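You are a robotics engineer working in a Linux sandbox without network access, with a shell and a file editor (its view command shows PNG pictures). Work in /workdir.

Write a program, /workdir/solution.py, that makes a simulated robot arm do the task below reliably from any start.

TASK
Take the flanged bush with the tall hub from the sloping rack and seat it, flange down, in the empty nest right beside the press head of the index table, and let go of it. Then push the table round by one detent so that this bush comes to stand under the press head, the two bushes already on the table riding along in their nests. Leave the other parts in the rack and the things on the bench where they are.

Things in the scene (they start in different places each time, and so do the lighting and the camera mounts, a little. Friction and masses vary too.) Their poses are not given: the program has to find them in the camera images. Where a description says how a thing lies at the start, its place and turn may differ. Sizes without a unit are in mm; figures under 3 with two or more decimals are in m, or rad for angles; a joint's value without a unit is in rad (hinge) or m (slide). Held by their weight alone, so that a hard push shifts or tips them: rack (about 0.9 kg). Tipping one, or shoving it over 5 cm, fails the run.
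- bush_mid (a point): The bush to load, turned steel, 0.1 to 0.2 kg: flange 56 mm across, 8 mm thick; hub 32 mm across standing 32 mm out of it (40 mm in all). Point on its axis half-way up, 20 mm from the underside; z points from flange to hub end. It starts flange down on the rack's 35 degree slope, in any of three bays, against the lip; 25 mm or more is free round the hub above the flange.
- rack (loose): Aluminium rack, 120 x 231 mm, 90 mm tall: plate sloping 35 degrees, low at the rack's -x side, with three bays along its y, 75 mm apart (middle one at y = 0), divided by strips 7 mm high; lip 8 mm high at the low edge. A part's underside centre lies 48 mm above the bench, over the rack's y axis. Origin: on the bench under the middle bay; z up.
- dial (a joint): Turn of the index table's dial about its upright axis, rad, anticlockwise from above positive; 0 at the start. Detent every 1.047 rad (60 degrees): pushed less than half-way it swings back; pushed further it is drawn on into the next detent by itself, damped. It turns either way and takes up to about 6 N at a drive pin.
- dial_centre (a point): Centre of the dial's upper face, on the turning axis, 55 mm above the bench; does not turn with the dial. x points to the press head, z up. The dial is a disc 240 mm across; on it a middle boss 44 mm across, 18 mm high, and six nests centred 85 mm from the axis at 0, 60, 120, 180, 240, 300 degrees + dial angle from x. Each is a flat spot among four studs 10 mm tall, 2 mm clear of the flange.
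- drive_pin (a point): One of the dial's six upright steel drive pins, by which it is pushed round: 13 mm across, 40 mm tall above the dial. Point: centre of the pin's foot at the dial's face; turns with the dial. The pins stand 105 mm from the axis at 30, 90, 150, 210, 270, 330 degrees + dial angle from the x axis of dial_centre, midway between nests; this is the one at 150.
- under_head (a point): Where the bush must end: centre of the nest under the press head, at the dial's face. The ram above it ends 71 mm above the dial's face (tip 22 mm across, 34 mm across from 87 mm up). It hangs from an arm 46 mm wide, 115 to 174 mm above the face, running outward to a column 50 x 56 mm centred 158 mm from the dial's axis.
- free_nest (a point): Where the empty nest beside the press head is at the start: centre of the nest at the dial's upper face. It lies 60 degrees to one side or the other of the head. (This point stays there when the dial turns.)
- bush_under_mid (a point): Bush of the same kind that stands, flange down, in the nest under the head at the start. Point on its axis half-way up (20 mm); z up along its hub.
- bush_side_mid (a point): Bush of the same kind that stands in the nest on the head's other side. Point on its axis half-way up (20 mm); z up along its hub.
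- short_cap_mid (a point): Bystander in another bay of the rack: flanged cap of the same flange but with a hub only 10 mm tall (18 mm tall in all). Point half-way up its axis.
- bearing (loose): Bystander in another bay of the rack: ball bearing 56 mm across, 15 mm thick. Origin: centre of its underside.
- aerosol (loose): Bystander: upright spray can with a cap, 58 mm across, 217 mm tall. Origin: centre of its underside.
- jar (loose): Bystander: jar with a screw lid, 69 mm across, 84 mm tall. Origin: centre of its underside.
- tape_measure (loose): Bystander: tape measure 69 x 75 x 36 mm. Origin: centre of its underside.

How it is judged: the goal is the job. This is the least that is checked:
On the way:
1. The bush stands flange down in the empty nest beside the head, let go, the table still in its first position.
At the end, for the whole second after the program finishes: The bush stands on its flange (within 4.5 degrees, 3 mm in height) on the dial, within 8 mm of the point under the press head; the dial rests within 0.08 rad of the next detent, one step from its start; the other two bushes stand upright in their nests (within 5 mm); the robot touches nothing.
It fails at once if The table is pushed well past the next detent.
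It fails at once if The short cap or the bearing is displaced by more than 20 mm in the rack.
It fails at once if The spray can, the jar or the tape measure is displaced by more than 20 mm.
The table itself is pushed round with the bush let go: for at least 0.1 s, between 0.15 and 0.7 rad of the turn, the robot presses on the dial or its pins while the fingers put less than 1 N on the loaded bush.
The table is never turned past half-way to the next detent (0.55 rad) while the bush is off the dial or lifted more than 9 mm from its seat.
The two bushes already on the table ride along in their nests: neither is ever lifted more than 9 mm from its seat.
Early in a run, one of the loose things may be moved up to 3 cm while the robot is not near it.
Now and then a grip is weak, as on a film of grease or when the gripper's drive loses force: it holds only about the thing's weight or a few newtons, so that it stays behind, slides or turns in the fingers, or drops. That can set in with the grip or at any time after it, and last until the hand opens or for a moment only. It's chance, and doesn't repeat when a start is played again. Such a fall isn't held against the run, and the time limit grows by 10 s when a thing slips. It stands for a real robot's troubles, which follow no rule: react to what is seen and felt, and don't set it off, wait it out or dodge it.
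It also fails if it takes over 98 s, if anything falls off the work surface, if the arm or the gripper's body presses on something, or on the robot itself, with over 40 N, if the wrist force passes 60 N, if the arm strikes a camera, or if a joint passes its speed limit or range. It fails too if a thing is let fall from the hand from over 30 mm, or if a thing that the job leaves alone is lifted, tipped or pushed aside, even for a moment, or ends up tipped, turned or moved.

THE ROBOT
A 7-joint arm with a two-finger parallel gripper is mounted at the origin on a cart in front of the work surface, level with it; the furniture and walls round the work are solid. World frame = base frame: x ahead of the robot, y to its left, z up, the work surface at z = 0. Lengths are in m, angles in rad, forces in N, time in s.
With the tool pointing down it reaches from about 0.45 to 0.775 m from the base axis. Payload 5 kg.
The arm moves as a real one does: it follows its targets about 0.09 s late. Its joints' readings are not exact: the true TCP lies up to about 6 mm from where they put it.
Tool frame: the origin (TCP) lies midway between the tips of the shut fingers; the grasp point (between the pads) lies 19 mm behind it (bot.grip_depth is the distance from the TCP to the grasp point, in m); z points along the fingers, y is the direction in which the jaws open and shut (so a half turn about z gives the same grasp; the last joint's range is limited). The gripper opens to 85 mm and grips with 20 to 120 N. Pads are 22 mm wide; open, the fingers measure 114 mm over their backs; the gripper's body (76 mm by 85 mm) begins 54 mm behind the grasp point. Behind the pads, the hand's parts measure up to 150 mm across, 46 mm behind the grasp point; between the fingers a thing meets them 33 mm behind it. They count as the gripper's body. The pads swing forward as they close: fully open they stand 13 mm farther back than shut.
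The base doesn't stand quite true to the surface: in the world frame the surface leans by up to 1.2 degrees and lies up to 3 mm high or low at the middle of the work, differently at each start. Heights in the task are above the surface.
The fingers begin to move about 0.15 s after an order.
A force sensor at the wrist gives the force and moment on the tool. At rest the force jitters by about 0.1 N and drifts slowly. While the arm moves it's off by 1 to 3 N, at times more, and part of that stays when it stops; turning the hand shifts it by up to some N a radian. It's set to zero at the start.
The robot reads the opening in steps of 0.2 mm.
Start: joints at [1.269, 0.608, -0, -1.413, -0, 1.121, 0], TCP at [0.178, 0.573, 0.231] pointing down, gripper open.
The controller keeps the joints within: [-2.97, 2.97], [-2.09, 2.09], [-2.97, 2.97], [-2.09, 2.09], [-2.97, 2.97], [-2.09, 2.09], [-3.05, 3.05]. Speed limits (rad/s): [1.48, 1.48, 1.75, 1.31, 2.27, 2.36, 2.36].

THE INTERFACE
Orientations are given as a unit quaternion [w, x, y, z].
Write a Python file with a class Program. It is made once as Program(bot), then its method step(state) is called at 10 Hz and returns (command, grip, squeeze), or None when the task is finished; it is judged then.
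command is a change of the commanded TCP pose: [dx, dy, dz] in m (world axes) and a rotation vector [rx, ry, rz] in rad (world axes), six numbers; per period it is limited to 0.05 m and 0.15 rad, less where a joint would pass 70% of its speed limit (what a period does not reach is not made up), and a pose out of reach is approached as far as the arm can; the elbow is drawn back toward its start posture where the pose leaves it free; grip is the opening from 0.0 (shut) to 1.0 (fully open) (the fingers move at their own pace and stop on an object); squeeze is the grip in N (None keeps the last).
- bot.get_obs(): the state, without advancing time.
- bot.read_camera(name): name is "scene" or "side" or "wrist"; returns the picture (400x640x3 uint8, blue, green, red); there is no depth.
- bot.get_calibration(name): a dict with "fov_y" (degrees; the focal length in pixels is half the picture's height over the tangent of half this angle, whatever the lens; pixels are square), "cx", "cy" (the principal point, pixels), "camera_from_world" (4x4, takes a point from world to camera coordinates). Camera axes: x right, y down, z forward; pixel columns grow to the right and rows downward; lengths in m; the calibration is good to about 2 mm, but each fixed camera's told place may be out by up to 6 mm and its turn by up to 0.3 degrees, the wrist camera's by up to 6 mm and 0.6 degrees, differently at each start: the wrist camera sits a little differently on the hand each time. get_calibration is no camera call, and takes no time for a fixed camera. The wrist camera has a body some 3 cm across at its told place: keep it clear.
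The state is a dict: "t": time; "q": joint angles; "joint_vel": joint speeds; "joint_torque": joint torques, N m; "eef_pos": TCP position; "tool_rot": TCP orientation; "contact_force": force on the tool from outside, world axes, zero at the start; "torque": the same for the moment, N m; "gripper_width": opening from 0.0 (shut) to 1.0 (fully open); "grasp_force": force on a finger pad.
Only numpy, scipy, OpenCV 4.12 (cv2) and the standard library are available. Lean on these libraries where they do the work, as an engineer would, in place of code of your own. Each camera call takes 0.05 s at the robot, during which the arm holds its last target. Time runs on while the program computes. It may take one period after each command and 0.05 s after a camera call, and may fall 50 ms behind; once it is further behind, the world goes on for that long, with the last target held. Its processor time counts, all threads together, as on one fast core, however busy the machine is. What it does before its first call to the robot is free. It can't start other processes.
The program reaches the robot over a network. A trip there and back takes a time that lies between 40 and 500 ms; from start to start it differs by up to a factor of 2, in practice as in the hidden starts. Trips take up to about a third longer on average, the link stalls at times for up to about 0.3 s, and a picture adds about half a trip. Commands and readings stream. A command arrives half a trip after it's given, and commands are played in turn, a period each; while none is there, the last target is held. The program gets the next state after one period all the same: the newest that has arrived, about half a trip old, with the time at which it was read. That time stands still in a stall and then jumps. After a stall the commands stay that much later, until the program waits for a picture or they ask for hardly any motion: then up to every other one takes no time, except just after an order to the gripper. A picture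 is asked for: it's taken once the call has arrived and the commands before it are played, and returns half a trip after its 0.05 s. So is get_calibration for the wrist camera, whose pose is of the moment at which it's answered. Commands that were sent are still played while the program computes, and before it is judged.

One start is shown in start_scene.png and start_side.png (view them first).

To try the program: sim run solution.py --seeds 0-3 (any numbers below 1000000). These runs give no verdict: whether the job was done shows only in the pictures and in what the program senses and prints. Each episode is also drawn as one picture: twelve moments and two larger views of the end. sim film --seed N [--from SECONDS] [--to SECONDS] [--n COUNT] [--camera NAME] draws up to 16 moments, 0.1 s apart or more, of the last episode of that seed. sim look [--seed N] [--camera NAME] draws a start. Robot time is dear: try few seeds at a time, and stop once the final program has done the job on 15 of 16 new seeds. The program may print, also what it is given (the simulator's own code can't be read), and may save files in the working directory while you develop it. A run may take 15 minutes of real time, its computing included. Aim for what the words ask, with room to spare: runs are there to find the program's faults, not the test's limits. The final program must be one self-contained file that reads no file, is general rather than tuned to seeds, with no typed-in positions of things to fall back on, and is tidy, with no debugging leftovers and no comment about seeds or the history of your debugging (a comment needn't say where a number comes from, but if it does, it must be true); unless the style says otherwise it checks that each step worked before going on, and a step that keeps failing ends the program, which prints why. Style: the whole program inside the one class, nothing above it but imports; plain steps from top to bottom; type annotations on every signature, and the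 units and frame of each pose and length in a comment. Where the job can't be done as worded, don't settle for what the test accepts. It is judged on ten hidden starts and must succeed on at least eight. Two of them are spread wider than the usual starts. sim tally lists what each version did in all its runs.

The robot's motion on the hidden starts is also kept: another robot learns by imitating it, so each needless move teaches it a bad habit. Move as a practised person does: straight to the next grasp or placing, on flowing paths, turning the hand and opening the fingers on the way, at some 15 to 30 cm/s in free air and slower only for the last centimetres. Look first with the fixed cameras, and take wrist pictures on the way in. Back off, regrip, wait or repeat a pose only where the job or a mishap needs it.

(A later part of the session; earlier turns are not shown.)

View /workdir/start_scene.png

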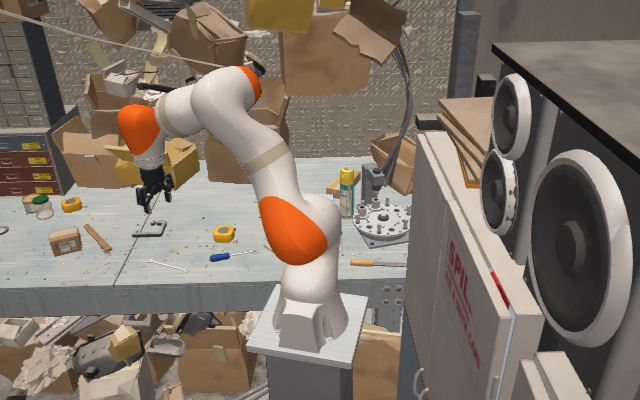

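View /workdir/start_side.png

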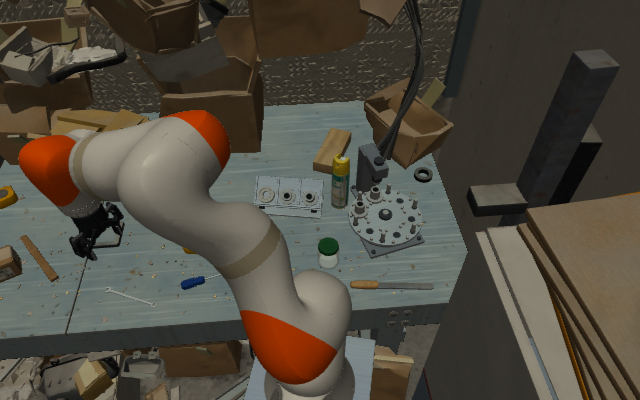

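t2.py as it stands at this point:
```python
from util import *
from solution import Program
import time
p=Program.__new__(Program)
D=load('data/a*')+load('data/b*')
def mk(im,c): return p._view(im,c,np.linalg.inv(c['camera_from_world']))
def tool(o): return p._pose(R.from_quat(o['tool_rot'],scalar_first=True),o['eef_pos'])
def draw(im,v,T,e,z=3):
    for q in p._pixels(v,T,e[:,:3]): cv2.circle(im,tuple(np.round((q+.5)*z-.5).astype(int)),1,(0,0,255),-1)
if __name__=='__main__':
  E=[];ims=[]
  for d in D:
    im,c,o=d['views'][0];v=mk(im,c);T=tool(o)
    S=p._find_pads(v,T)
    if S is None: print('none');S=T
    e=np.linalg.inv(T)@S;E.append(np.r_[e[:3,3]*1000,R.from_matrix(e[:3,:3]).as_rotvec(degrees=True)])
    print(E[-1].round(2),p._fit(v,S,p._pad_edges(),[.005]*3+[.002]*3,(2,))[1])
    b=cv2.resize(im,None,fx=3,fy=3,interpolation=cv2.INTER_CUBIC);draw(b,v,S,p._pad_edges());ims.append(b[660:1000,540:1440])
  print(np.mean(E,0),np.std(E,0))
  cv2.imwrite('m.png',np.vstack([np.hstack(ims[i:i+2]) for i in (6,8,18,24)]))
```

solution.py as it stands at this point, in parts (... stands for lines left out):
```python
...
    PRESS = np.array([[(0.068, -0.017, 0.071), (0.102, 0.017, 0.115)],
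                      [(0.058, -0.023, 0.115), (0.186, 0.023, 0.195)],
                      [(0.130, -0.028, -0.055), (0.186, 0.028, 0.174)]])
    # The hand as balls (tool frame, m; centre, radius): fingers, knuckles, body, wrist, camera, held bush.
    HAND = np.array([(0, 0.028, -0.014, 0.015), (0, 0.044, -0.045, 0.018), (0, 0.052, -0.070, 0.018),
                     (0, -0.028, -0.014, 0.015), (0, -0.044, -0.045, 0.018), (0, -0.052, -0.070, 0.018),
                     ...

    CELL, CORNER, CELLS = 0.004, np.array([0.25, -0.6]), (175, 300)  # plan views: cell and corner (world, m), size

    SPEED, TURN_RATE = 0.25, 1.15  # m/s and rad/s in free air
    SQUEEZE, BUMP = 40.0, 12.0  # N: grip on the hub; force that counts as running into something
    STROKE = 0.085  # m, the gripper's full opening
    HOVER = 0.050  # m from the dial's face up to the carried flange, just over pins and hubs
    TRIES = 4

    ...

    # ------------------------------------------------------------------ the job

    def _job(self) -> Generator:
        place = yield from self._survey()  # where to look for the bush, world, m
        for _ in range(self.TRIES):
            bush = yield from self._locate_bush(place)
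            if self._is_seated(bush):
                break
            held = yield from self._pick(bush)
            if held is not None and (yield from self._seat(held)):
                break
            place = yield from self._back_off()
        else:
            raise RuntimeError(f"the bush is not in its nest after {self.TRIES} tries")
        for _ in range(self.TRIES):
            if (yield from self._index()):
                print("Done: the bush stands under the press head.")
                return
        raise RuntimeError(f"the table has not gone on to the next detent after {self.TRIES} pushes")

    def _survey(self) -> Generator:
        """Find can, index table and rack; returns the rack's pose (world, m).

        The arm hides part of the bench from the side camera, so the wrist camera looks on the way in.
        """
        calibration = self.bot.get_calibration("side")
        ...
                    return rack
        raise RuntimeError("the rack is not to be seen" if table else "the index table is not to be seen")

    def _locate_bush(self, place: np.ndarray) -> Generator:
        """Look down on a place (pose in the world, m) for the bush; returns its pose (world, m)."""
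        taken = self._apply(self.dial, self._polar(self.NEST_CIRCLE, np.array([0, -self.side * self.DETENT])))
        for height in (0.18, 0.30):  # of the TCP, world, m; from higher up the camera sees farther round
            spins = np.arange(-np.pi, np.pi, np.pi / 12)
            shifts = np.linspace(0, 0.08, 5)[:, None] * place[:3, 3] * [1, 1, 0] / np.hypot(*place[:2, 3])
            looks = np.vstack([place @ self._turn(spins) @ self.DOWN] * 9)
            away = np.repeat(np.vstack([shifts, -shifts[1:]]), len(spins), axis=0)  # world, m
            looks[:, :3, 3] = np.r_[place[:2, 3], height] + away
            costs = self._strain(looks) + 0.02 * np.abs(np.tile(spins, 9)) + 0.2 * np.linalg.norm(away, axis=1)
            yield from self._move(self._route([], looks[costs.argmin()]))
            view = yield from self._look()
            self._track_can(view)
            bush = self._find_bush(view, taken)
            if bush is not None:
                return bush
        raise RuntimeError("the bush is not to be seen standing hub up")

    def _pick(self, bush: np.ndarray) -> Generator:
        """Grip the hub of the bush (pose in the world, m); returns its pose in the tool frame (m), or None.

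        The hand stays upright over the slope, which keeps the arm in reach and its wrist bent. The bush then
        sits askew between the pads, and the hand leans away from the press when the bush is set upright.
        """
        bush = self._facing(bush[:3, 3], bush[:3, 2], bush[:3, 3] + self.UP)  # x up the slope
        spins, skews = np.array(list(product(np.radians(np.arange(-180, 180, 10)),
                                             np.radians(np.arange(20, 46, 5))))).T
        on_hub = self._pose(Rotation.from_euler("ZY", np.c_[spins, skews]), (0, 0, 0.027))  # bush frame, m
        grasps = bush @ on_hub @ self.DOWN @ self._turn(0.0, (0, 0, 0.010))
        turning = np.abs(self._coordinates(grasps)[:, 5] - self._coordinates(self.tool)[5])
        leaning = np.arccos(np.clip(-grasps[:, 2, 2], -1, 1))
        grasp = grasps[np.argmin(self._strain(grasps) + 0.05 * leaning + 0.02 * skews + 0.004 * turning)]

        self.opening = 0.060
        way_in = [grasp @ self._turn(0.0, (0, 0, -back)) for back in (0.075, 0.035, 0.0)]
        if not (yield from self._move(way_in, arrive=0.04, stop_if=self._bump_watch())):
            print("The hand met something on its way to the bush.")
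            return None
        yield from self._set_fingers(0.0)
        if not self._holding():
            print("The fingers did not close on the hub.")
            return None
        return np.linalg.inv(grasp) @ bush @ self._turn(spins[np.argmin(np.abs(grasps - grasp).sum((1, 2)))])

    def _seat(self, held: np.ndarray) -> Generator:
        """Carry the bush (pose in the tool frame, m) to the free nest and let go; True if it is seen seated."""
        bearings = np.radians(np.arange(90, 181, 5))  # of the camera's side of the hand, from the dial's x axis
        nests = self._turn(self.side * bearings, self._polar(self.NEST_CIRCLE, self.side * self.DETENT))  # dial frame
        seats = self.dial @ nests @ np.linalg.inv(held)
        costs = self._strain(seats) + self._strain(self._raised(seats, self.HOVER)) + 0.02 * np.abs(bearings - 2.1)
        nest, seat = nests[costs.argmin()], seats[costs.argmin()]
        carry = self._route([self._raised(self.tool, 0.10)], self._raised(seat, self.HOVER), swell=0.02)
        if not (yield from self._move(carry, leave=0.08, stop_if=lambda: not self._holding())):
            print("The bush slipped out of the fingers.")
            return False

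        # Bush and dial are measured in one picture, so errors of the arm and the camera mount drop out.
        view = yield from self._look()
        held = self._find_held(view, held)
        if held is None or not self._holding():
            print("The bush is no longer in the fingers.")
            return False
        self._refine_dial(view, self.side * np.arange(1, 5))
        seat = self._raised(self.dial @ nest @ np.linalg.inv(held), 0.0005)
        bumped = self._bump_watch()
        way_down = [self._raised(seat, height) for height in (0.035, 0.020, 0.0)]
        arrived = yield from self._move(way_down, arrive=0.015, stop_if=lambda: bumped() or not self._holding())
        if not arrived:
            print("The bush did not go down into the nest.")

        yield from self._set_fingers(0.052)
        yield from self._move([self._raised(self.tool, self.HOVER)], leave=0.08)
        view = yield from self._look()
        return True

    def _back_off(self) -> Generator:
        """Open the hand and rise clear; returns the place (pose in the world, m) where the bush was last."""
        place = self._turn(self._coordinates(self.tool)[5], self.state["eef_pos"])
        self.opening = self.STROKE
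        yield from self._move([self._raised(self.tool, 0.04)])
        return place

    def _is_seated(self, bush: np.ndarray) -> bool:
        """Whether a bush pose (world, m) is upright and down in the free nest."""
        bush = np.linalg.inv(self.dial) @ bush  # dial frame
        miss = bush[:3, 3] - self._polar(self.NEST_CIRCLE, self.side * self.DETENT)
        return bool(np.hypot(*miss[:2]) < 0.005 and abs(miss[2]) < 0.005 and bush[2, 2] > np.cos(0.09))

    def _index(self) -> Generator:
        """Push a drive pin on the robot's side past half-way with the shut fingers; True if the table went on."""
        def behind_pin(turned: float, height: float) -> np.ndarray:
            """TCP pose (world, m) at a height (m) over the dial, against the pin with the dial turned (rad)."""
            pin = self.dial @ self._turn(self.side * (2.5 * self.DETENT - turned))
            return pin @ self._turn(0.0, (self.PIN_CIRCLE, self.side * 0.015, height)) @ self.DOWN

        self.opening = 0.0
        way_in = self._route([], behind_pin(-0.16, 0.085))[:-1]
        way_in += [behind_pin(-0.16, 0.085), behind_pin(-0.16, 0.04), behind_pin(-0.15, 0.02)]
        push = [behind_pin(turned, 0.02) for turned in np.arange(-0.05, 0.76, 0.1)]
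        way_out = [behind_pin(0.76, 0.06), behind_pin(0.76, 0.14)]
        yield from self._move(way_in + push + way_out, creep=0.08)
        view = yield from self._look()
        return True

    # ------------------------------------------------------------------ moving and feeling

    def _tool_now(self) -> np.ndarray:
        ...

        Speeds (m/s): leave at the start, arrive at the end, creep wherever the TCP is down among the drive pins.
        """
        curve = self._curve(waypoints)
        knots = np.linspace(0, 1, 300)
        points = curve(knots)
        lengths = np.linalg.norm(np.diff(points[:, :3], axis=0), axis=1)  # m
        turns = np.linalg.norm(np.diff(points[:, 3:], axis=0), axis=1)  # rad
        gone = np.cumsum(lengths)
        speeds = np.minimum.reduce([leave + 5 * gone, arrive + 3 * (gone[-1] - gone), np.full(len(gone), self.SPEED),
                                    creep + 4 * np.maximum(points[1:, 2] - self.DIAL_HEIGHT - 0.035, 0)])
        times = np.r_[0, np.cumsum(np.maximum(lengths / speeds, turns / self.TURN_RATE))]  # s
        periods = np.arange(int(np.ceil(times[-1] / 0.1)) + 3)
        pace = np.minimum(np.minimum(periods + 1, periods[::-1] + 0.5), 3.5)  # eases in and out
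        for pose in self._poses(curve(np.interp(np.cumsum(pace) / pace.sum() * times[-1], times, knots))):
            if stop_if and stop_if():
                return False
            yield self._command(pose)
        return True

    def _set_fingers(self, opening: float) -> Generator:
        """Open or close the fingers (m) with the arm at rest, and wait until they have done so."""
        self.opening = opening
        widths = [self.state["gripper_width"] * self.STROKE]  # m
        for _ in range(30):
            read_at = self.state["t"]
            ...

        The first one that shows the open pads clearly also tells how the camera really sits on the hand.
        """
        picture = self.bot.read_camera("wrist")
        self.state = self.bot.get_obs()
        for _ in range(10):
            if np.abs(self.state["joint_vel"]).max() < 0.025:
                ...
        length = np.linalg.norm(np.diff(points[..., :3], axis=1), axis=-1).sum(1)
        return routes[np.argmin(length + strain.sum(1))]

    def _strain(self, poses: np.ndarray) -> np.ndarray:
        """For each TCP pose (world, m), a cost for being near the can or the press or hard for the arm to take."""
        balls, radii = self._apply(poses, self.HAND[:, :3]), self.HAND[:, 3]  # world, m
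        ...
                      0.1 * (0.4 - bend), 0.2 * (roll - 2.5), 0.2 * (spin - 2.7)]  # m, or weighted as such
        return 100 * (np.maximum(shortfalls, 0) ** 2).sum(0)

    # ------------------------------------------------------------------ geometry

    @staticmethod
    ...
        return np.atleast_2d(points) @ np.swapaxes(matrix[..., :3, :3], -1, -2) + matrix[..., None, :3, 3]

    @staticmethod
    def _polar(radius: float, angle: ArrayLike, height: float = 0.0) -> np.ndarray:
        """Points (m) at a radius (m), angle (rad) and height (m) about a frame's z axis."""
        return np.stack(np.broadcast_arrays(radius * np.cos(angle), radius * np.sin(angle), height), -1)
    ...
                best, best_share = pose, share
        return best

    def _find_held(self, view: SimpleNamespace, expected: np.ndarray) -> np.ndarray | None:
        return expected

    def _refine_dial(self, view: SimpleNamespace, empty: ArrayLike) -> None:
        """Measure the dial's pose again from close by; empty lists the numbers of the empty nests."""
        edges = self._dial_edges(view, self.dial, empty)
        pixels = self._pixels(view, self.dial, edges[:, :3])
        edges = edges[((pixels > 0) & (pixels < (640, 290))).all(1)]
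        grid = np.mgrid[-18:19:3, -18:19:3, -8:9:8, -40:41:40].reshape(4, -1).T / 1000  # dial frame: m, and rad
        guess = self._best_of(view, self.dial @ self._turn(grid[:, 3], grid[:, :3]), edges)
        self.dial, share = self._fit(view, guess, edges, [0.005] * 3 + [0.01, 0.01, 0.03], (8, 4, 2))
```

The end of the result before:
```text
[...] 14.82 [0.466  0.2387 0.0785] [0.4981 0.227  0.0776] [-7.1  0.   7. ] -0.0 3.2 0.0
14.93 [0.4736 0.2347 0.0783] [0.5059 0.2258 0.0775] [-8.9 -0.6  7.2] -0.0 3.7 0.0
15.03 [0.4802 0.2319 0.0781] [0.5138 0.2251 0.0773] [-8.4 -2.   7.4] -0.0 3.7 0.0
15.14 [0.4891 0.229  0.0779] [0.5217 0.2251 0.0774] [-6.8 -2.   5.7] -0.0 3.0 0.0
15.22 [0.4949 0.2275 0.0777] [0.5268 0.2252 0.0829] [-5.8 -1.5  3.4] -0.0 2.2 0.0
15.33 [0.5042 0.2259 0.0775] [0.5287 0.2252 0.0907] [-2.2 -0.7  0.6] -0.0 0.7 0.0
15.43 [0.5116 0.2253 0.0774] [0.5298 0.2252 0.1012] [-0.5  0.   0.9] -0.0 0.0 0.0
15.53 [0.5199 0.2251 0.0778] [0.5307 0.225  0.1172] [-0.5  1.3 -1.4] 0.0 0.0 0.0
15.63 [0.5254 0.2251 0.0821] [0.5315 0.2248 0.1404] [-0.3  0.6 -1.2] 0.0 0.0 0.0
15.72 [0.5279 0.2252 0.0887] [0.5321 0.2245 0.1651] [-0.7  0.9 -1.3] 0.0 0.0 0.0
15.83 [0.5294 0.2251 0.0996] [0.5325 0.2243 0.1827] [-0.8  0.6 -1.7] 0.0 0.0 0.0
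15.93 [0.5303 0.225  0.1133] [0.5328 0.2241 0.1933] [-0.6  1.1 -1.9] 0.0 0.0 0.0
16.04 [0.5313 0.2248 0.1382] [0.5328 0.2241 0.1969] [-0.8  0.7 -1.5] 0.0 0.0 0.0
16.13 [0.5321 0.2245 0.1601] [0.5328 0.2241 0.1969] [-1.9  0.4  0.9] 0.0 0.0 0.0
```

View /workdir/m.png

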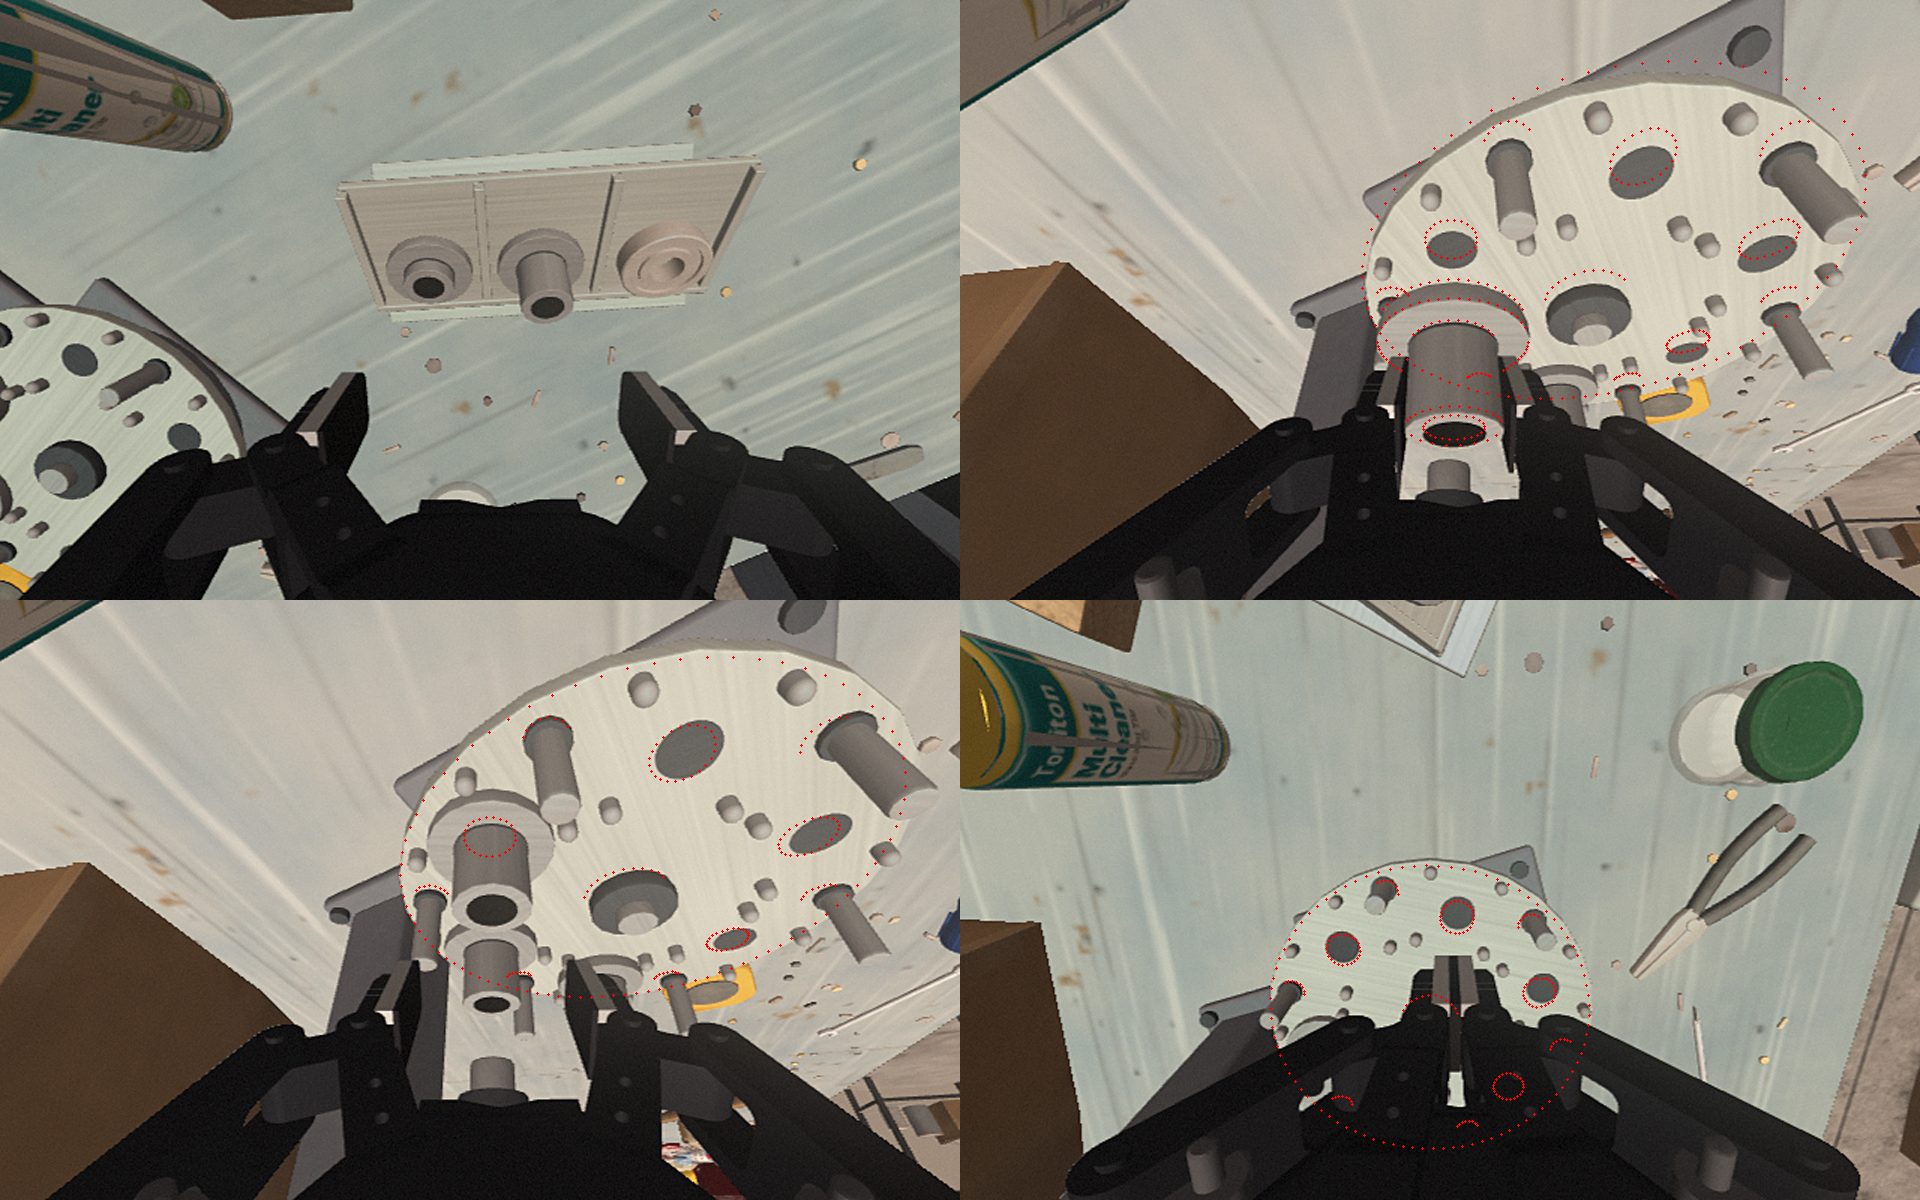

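```bash
cd /workdir; python3 - <<'E'
s=open('solution.py').read()
def sub(a,b,new):
    global s
    i=s.index(a);j=s.index(b,i) if b else len(s)
    s=s[:i]+new+s[j:]
sub("    # The hand as balls","    HAND = ",'''    # The room's fixed furniture as boxes (world, m): cabinet with its bracket, posts, side wall, back of the bench.
    ROOM = np.array([[(-1.0, -1.0, 0.0), (0.150, -0.272, 0.63)], [(-1.0, -1.0, 0.0), (0.220, -0.360, 0.90)],
                     [(-1.0, -1.0, 0.0), (1.500, -0.545, 1.50)], [(0.84, -1.0, 0.0), (1.500, 1.000, 1.50)]])
    # The hand as balls (tool frame, m; centre, radius): fingers, knuckles, body, wrist, camera, held bush.
''')
sub("    SPEED, TURN_RATE","    SQUEEZE","    SPEED, TURN_RATE, ACCELERATION = 0.26, 1.15, 0.7  # m/s, rad/s and m/s^2 in free air\n")
s=s.replace("HOVER = 0.050  # m from the dial's face up to the carried flange, just over pins and hubs","HOVER = 0.058  # m from the dial's face up to the carried flange, clear of pins and hubs")
sub("    def _job(","    def _survey",'''    def _job(self) -> Generator:
        place = yield from self._survey()  # where to look for the bush, world, m
        for _ in range(self.TRIES):
            bush = yield from self._locate_bush(place)
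            if self._is_seated(bush):
                break
            held = yield from self._pick(bush)
            if held is not None and (yield from self._lower_into_nest(held)) and (yield from self._let_go()):
                break
            place = yield from self._back_off()
        else:
            raise RuntimeError(f"the bush is not in its nest after {self.TRIES} tries")

        for _ in range(self.TRIES):
            yield from self._push_table()
            if (yield from self._table_went_on()):
                print("Done: the table has carried the bush under the press head.")
                return
            print("The table swung back.")
        raise RuntimeError(f"the table has not gone on to the next detent after {self.TRIES} pushes")

''')
sub("    def _locate_bush","    # ------------------------------------------------------------------ moving",'''    def _locate_bush(self, place: np.ndarray) -> Generator:
        """Look down on a place (pose in the world, m) for the bush; returns its pose (world, m)."""
        taken = self._apply(self.dial, self._polar(self.NEST_CIRCLE, np.array([0, -self.side * self.DETENT])))
        for height in (0.18, 0.30):  # of the TCP, world, m; from higher up the camera sees farther round
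            yield from self._move(self._route([], self._plan_look(place, height)))
            view = yield from self._look()
            self._track_can(view)
            bush = self._find_bush(view, taken)
            if bush is not None:
                if np.linalg.norm((bush - self.dial)[:2, 3]) < 0.12:
                    self._refine_dial(view, self.side * np.arange(2, 5))
                return bush
        raise RuntimeError("the bush is not to be seen standing hub up")

    def _pick(self, bush: np.ndarray) -> Generator:
        """Grip the hub of the bush (pose in the world, m); returns its pose in the tool frame (m), or None."""
        grasp, held = self._plan_grasp(bush)
        self.opening = 0.058
        way_in = [grasp @ self._turn(0.0, (0, 0, -back)) for back in (0.07, 0.035, 0.0)]
        if not (yield from self._move(way_in, arrive=0.05, stop_if=self._bump_watch())):
            print("The hand met something on its way to the bush.")
            return None
        yield from self._set_fingers(0.0)
        if not self._holding():
            print("The fingers did not close on the hub.")
            return None
        return held

    def _lower_into_nest(self, held: np.ndarray) -> Generator:
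        """Carry the bush (pose in the tool frame, m) to the free nest and down between its studs; True if there."""
        nest, _ = self._plan_seat(held)
        hover = self._raised(self.dial @ nest @ np.linalg.inv(held), self.HOVER)
        way = self._route([self._raised(self.tool, 0.10)], hover, swell=0.02)
        for _ in range(self.TRIES):
            if not (yield from self._move(way, leave=0.08, stop_if=lambda: not self._holding())):
                break
            # Bush and dial are measured in one picture, so errors of the arm and the camera mount drop out.
            view = yield from self._look()
            before, held = held, self._find_held(view, held)
            if held is None or not self._holding():
                break
            if not self._refine_dial(view, self.side * np.arange(1, 5)):
                raise RuntimeError("the dial is not to be made out from above the nest")
            if before[:3, 2] @ held[:3, 2] < np.cos(0.12):
                print("The bush has turned in the fingers.")
                nest, _ = self._plan_seat(held)
                way = [self._raised(self.dial @ nest @ np.linalg.inv(held), self.HOVER)]
                continue
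            seat = self._raised(self.dial @ nest @ np.linalg.inv(held), 0.0005)
            bumped = self._bump_watch()
            way = [self._raised(seat, height) for height in (0.04, 0.025, 0.0)]
            if (yield from self._move(way, arrive=0.015, stop_if=lambda: bumped() or not self._holding())):
                return True
            print("The bush did not go down into the nest.")
            way = [self._raised(seat, self.HOVER)]
        else:
            raise RuntimeError(f"the bush has not gone into the nest after {self.TRIES} tries")
        print("The bush has slipped out of the fingers.")
        return False

    def _let_go(self) -> Generator:
        """Open the fingers and rise over the hub; True if the bush is then seen seated."""
        yield from self._set_fingers(0.052)
        yield from self._move([self._raised(self.tool, 0.05)], leave=0.08)
        if self._sees_seated((yield from self._look())):
            return True
        print("The bush is not seen seated in the nest.")
        return False

    def _back_off(self) -> Generator:
        """Open the hand and rise clear; returns the place (pose in the world, m) where the hand last was."""
        place = self._turn(self._coordinates(self.tool)[5], self.state["eef_pos"])
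        yield from self._set_fingers(0.058)
        yield from self._move([self._raised(self.tool, max(0.01, 0.13 - self.tool[2, 3]))])
        return place

    def _push_table(self) -> Generator:
        """With the fingers shut, push a drive pin on the robot's side past half-way; the detent does the rest."""
        # The dial's turn (rad) at which the pin would stand at the TCP, and the TCP's height over the dial (m).
        way = [(-0.32, 0.085), (-0.32, 0.045), (-0.29, 0.02), *((turn, 0.02) for turn in np.arange(-0.2, 0.55, 0.1)),
               (0.56, 0.022), (0.56, 0.06), (0.56, 0.14)]
        turns, heights = np.array(way).T
        points = self._apply(self.dial, self._polar(self.PIN_CIRCLE, self.side * (2.5 * self.DETENT - turns), heights))
        poses = list(self._plan_push(points))
        self.opening = 0.0
        yield from self._move(self._route([], poses[0], swell=0.01) + poses[1:], creep=0.08)

    def _table_went_on(self) -> Generator:
        """True if the dial rests in the next detent, with an empty nest where the bush was; False if in the first."""
        start = self.dial
        for _ in range(self.TRIES):
            view = yield from self._look()
            found = self._refine_dial(view, self.side * np.arange(1, 4))
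            if found and start[:3, 0] @ self.dial[:3, 0] > np.cos(0.06):
                if self._spots(view, self.dial)[self.side] > 0.3:
                    return True
                if self._sees_seated(view):
                    return False
            self.dial = start
            yield from self._move([self._plan_look(start @ self._turn(self.side * 1.6, (-0.05, 0, 0)), 0.28)])
        raise RuntimeError("the dial is not to be seen resting in a detent")

''')
sub("        curve = self._curve(waypoints)","    def _set_fingers",'''        curve = self._curve(waypoints)
        knots = np.linspace(0, 1, 250)
        points = curve(knots) * np.repeat([1, self.SPEED / self.TURN_RATE], 3)  # turns counted as lengths, m
        steps = np.diff(points, axis=0)
        lengths = np.maximum(np.linalg.norm(steps[:, :3], axis=1), np.linalg.norm(steps[:, 3:], axis=1)) + 1e-9
        gone, whole = np.cumsum(lengths) - lengths / 2, lengths.sum()  # m
        bends = np.linalg.norm(np.gradient(steps[:, :3] / lengths[:, None], gone, axis=0), axis=1)  # 1/m
        limits = np.minimum.reduce([
            np.full(len(gone), self.SPEED), leave + 5 * gone, arrive + 3 * (whole - gone),
            creep + 4 * np.maximum(points[1:, 2] - self.DIAL_HEIGHT - 0.035, 0),
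            np.sqrt(self.ACCELERATION * np.minimum(1 / (bends + 1e-3), 2 * np.minimum(gone, whole - gone)))])
        speeds = np.sqrt((limits ** 2 + 2 * self.ACCELERATION * np.abs(gone[:, None] - gone)).min(1))
        times = np.r_[0, np.cumsum(lengths / speeds)]  # s
        progress = np.interp(np.linspace(0, times[-1], int(times[-1] / 0.1) + 2)[1:], times, knots)
        for pose in self._poses(curve(progress)):
            if stop_if and stop_if():
                return False
            yield self._command(pose)
        return True

''')
s=s.replace('''        picture = self.bot.read_camera("wrist")
''','''        yield self._command(self.tool)  # the arm follows a period late
        picture = self.bot.read_camera("wrist")
''')
sub("    def _strain(","    # ------------------------------------------------------------------ geometry",'''    def _plan_look(self, place: np.ndarray, height: float) -> np.ndarray:
        """TCP pose (world, m) pointing down from a height (m) on or near a place (pose in the world, m)."""
        spins, ahead, left = np.array(list(product(np.radians(np.arange(-180, 180, 15)),
                                                   *[np.linspace(-0.08, 0.08, 5)] * 2))).T  # rad; m; m
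        looks = self._turn(self._coordinates(place @ self.DOWN)[5] + spins,
                           np.c_[place[0, 3] + ahead, place[1, 3] + left, np.full(len(spins), height)]) @ self.DOWN
        return looks[np.argmin(self._strain(looks) + 0.02 * np.abs(spins) + 0.2 * np.hypot(ahead, left))]

    def _plan_grasp(self, bush: np.ndarray) -> tuple[np.ndarray, np.ndarray]:
        """TCP pose (world, m) that grips the bush (world, m), and the bush's pose in the tool frame (m).

        The hand is set askew to the hub, toward the camera's side. So it stands nearer upright over the slope,
        which keeps it in reach, and it leans away from the press when the bush is set upright.
        """
        bush = self._facing(bush[:3, 3], bush[:3, 2], bush[:3, 3] + self.UP)  # x up the slope
        spun = bush @ self._turn(np.radians(np.arange(-180, 180, 10)))
        choices = []
        for skew in np.radians(np.arange(5, 46, 5)):
            on_hub = self._pose(Rotation.from_rotvec([0, skew, 0]), (0, 0, 0.027))  # bush frame, m
            grip = on_hub @ self.DOWN @ self._turn(0.0, (0, 0, 0.010))  # TCP, bush frame, m
            grasps, held = spun @ grip, np.linalg.inv(grip)
            turning = np.abs(self._coordinates(grasps)[:, 5] - self._coordinates(self.tool)[5])  # rad
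            leaning = np.arccos(np.clip(-grasps[:, 2, 2], -1, 1))  # rad
            costs = (self._strain(grasps) + self._strain(grasps @ self._turn(0.0, (0, 0, -0.05)))
                     + self._plan_seat(held)[1] + 0.05 * abs(skew - 0.35) + 0.03 * leaning + 0.003 * turning)
            choices.append((costs.min(), grasps[costs.argmin()], held))
        return min(choices, key=lambda choice: choice[0])[1:]

    def _plan_seat(self, held: np.ndarray) -> tuple[np.ndarray, float]:
        """Best pose (dial frame, m) in the free nest for the held bush (tool frame, m), and its cost."""
        bearings = np.radians(np.arange(50, 201, 5))  # of the hand's camera side, from the dial's x axis
        nests = self._turn(self.side * bearings, self._polar(self.NEST_CIRCLE, self.side * self.DETENT))
        seats = self.dial @ nests @ np.linalg.inv(held)
        costs = self._strain(seats) + self._strain(self._raised(seats, self.HOVER)) + 0.02 * np.abs(bearings - 2.1)
        return nests[costs.argmin()], costs.min()

    def _plan_push(self, points: np.ndarray) -> np.ndarray:
        """TCP poses (world, m) at the points of the push (world, m), the back of a finger to the pin if it can be."""
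        outward = np.cross(self.UP, points[0]) / np.hypot(*points[0, :2])  # axis that leans the hand off the base
        choices = []
        for bearing, lean in product(np.radians([130, 110, 90, 70, 40]), (0.0, 0.09, 0.18, 0.27)):
            hand = self._pose(Rotation.from_rotvec(lean * outward), np.zeros(3)) @ self.dial
            poses = np.tile(hand @ self._turn(self.side * bearing) @ self.DOWN, (len(points), 1, 1))
            poses[:, :3, 3] = points
            choices.append((self._strain(poses, among_pins=False).max() + 0.03 * lean - 0.01 * bearing, poses))
        return min(choices, key=lambda choice: choice[0])[1]

    def _strain(self, poses: np.ndarray, among_pins: bool = True) -> np.ndarray:
        """For each TCP pose (world, m), a cost for being near an obstacle or hard for the arm to take."""
        def gap_to_boxes(centres: np.ndarray, radii: ArrayLike, boxes: np.ndarray) -> np.ndarray:
            beyond = np.maximum(boxes[:, 0] - centres[:, :, None], centres[:, :, None] - boxes[:, 1])
            return ((np.linalg.norm(np.maximum(beyond, 0), axis=-1)
                     + np.minimum(beyond.max(-1), 0)).min(-1) - radii).min(-1)

        def gap_to_posts(tops: np.ndarray, radius: float) -> np.ndarray:
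            apart = balls[:, :, None] - tops
            beside, over = np.hypot(apart[..., 0], apart[..., 1]) - radius, apart[..., 2]
            return ((np.hypot(np.maximum(beside, 0), np.maximum(over, 0))
                     + np.minimum(np.maximum(beside, over), 0)).min(-1) - sizes).min(-1)

        # The arm with its elbow up: shoulder 0.36 m high, upper arm 0.42 m, forearm 0.40 m, wrist to TCP 0.30 m.
        wrist = poses[:, :3, 3] - 0.30 * poses[:, :3, 2]  # world, m
        stretch = wrist - 0.36 * self.UP  # from the shoulder, m
        span = np.linalg.norm(stretch, axis=1)
        pitch = np.arccos(stretch[:, 2] / span) + np.arccos(np.clip((span ** 2 - 0.0164) / (0.8 * span), -1, 1))
        forearm = Rotation.from_euler("ZY", np.c_[np.arctan2(wrist[:, 1], wrist[:, 0]), pitch])
        elbow = wrist + forearm.apply([0, -0.046, -0.39])  # centre of its housing, world, m
        hand = Rotation.from_matrix(poses[:, :3, :3] * [-1, -1, 1])
        roll, bend, spin = np.abs((forearm.inv() * hand).as_euler("ZYZ")).T  # joints 5, 6 and 7, rad

        balls, sizes = self._apply(poses, self.HAND[:, :3]), self.HAND[:, 3]  # world, m
        pins = self._apply(self.dial, self._polar(self.PIN_CIRCLE, self.DETENT * (np.arange(6) + 0.5), 0.04))
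        shortfalls = [  # m, or weighted as such
            0.035 - gap_to_posts(self.can + 0.217 * self.UP, 0.029),
            among_pins * (0.003 - gap_to_posts(pins, 0.0065)),
            0.025 - gap_to_boxes(self._apply(np.linalg.inv(self.dial), balls), sizes, self.PRESS),
            0.030 - gap_to_boxes(balls, sizes, self.ROOM), 0.035 - gap_to_boxes(elbow[:, None], 0.078, self.ROOM),
            3 * (0.425 - span), 3 * (span - 0.78),
            0.07 * (0.35 - bend), 0.2 * (bend - 1.95), 0.2 * (roll - 2.3), 0.2 * (spin - 2.7)]
        return 100 * (np.maximum(shortfalls, 0) ** 2).sum(0)

''')
sub("    def _find_held",None,'''    def _find_held(self, view: SimpleNamespace, expected: np.ndarray) -> np.ndarray | None:
        """Pose (tool frame, m) of the bush between the pads, where it may have slid or turned from the expected."""
        edges = self._part_edges(self.BUSH_HEIGHT)
        edges = edges[(edges[:, 0] > 0.003) | (edges[:, 2] == self.BUSH_HEIGHT)]  # the fingers hide the rest
        turns, slides, shifts = np.mgrid[-40:41:2.5, -18:7:1.5, -7.5:8:1.5].reshape(3, -1)  # degrees; mm; mm
        hub = self._turn(0.0, (0, 0, 0.027))  # the point gripped, bush frame, m
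        slips = hub @ self._pose(Rotation.from_rotvec(np.outer(np.radians(turns), [0, 1, 0])), np.zeros(3))
        slips = slips @ self._turn(0 * turns, np.c_[shifts, 0 * turns, slides] / 1000) @ np.linalg.inv(hub)
        guess = self._best_of(view, self.tool @ expected @ slips, edges)
        bush, share = self._fit(view, guess, edges, [0.003, 0.001, 0.003, 0.005, 0.05, 0.001], (3, 2, 1.5))
        return np.linalg.inv(self.tool) @ bush if share > 0.5 else None

    def _sees_seated(self, view: SimpleNamespace) -> bool:
        """Whether the picture shows a bush seated in the free nest."""
        nest = self._apply(self.dial, self._polar(self.NEST_CIRCLE, self.side * self.DETENT))[0]  # world, m
        shifts = np.mgrid[-6:7, -6:7, -2:3:2].reshape(3, -1).T / 1000  # m
        edges = self._part_edges(self.BUSH_HEIGHT)
        poses = self._facing(nest, self.dial[:3, 2], view.eye) @ self._turn(np.zeros(len(shifts)), shifts)
        bush, share = self._fit(view, self._best_of(view, poses, edges), edges, [0.003] * 3 + [0.05] * 3, (3, 2, 1.5))
        return share > 0.5 and self._is_seated(bush)

    def _is_seated(self, bush: np.ndarray) -> bool:
        """Whether a bush pose (world, m) is upright and down in the free nest."""
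        bush = np.linalg.inv(self.dial) @ bush  # dial frame
        miss = bush[:3, 3] - self._polar(self.NEST_CIRCLE, self.side * self.DETENT)
        return bool(np.hypot(*miss[:2]) < 0.006 and abs(miss[2]) < 0.004 and bush[2, 2] > np.cos(0.09))

    def _refine_dial(self, view: SimpleNamespace, empty: ArrayLike) -> bool:
        """Measure the dial's pose anew in a wrist picture, given the empty nests' numbers; False if not found."""
        edges = self._dial_edges(view, self.dial, empty)
        u, v = self._pixels(view, self.dial, edges[:, :3]).T
        hand = self._pixels(view, self.tool, [(0.04, 0.03, 0.0), (0.04, -0.03, 0.0), (0.011, 0, -0.03)])
        behind_hand = (v > hand[2, 1]) | ((v > hand[0, 1]) & (np.abs(u - hand[2, 0]) < np.ptp(hand[:, 0]) / 2))
        edges = edges[(u > 0) & (u < view.grey.shape[1]) & (v > 0) & ~behind_hand]
        if len(edges) < 40:
            return False
        grid = np.mgrid[-18:19:3, -18:19:3, -8:9:4, -40:41:20].reshape(4, -1).T / 1000  # dial frame: m, and rad
        guess = self._best_of(view, self.dial @ self._turn(grid[:, 3], grid[:, :3]), edges[::2])
        dial, share = self._fit(view, guess, edges, [0.005] * 3 + [0.01, 0.01, 0.03], (8, 5, 3, 2))
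        if share > 0.5:
            self.dial = dial
        return share > 0.5
''')
s=s.replace("angle: ArrayLike, height: float = 0.0","angle: ArrayLike, height: ArrayLike = 0.0")
open('solution.py','w').write(s)
E
cat > t9.py <<'E'
from t2 import *
import sys
_f=Program._fit
last={}
def fit(self,v,g,e,sp,re):
    T,sh=_f(self,v,g,e,sp,re);last.update(T=T,e=e,sh=sh);return T,sh
Program._fit=fit
def resid(v,T,e):
    off=np.arange(-3,3.01,.1);px,n,sl=p._edge_slopes(v,T,e,off);return np.where(sl.max(1)>2.5,off[sl.argmax(1)],np.nan)
def setk(k):
    p.tool,p.dial,p.side,p.can=k['tool'],k['dial'],k['side'],k['can'];return p._view(k['im'],k['lens'],k['tool']@k['mount'])
def show(b,v,z):
    r=resid(v,last['T'],last['e'])
    for q,x in zip(p._pixels(v,last['T'],last['e'][:,:3]),r): cv2.circle(b,tuple(np.round((q+.5)*z-.5).astype(int)),1,(0,160,0) if abs(x)<.5 else (0,0,255) if x>0 else (255,0,0),-1)
if __name__=='__main__':
  r=load('data/r*')[int(sys.argv[1])];ims=[]
  for i in (2,3):
    k=r['pics'][i];v=setk(k);b=cv2.resize(k['im'],None,fx=3,fy=3,interpolation=cv2.INTER_CUBIC)
    t=time.process_time();print(p._refine_dial(v,p.side*np.arange(i-1,5)),last['sh'],len(last['e']),p.dial[:3,3],p.dial[:3,2],np.arctan2(p.dial[1,0],p.dial[0,0]),time.process_time()-t);show(b,v,3)
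    t=time.process_time()
    if i==2: h=p._find_held(v,k['held']);print(last['sh'],h[:3,3],k['held'][:3,3],h[:3,2],k['held'][:3,2],time.process_time()-t)
    else: print(p._sees_seated(v),last['sh'],(np.linalg.inv(p.dial)@last['T'])[:3,2:].T)
    show(b,v,3);ims.append(b[:950])
  cv2.imwrite('m.png',np.vstack(ims))
E
python3 t9.py -1
```

View /workdir/m.png

```text
True 0.7326732673267327 202 [0.5179 0.3312 0.0585] [ 0.0218 -0.0121  0.9997] 0.5423999478384762 0.16690961699999995
0.7346938775510204 [ 0.0154 -0.0002  0.0077] [0.0155 0.     0.0121] [-0.558   0.0053 -0.8298] [-0.5736  0.     -0.8192] 0.1853756000000002
True 0.7206703910614525 179 [0.5172 0.3273 0.0622] [ 0.0148 -0.0078  0.9999] 0.5527043068313253 0.10830849199999992
True 0.7203389830508474 [[ 0.0072  0.0132  0.9999]
 [ 0.0431 -0.073  -0.001 ]]
```

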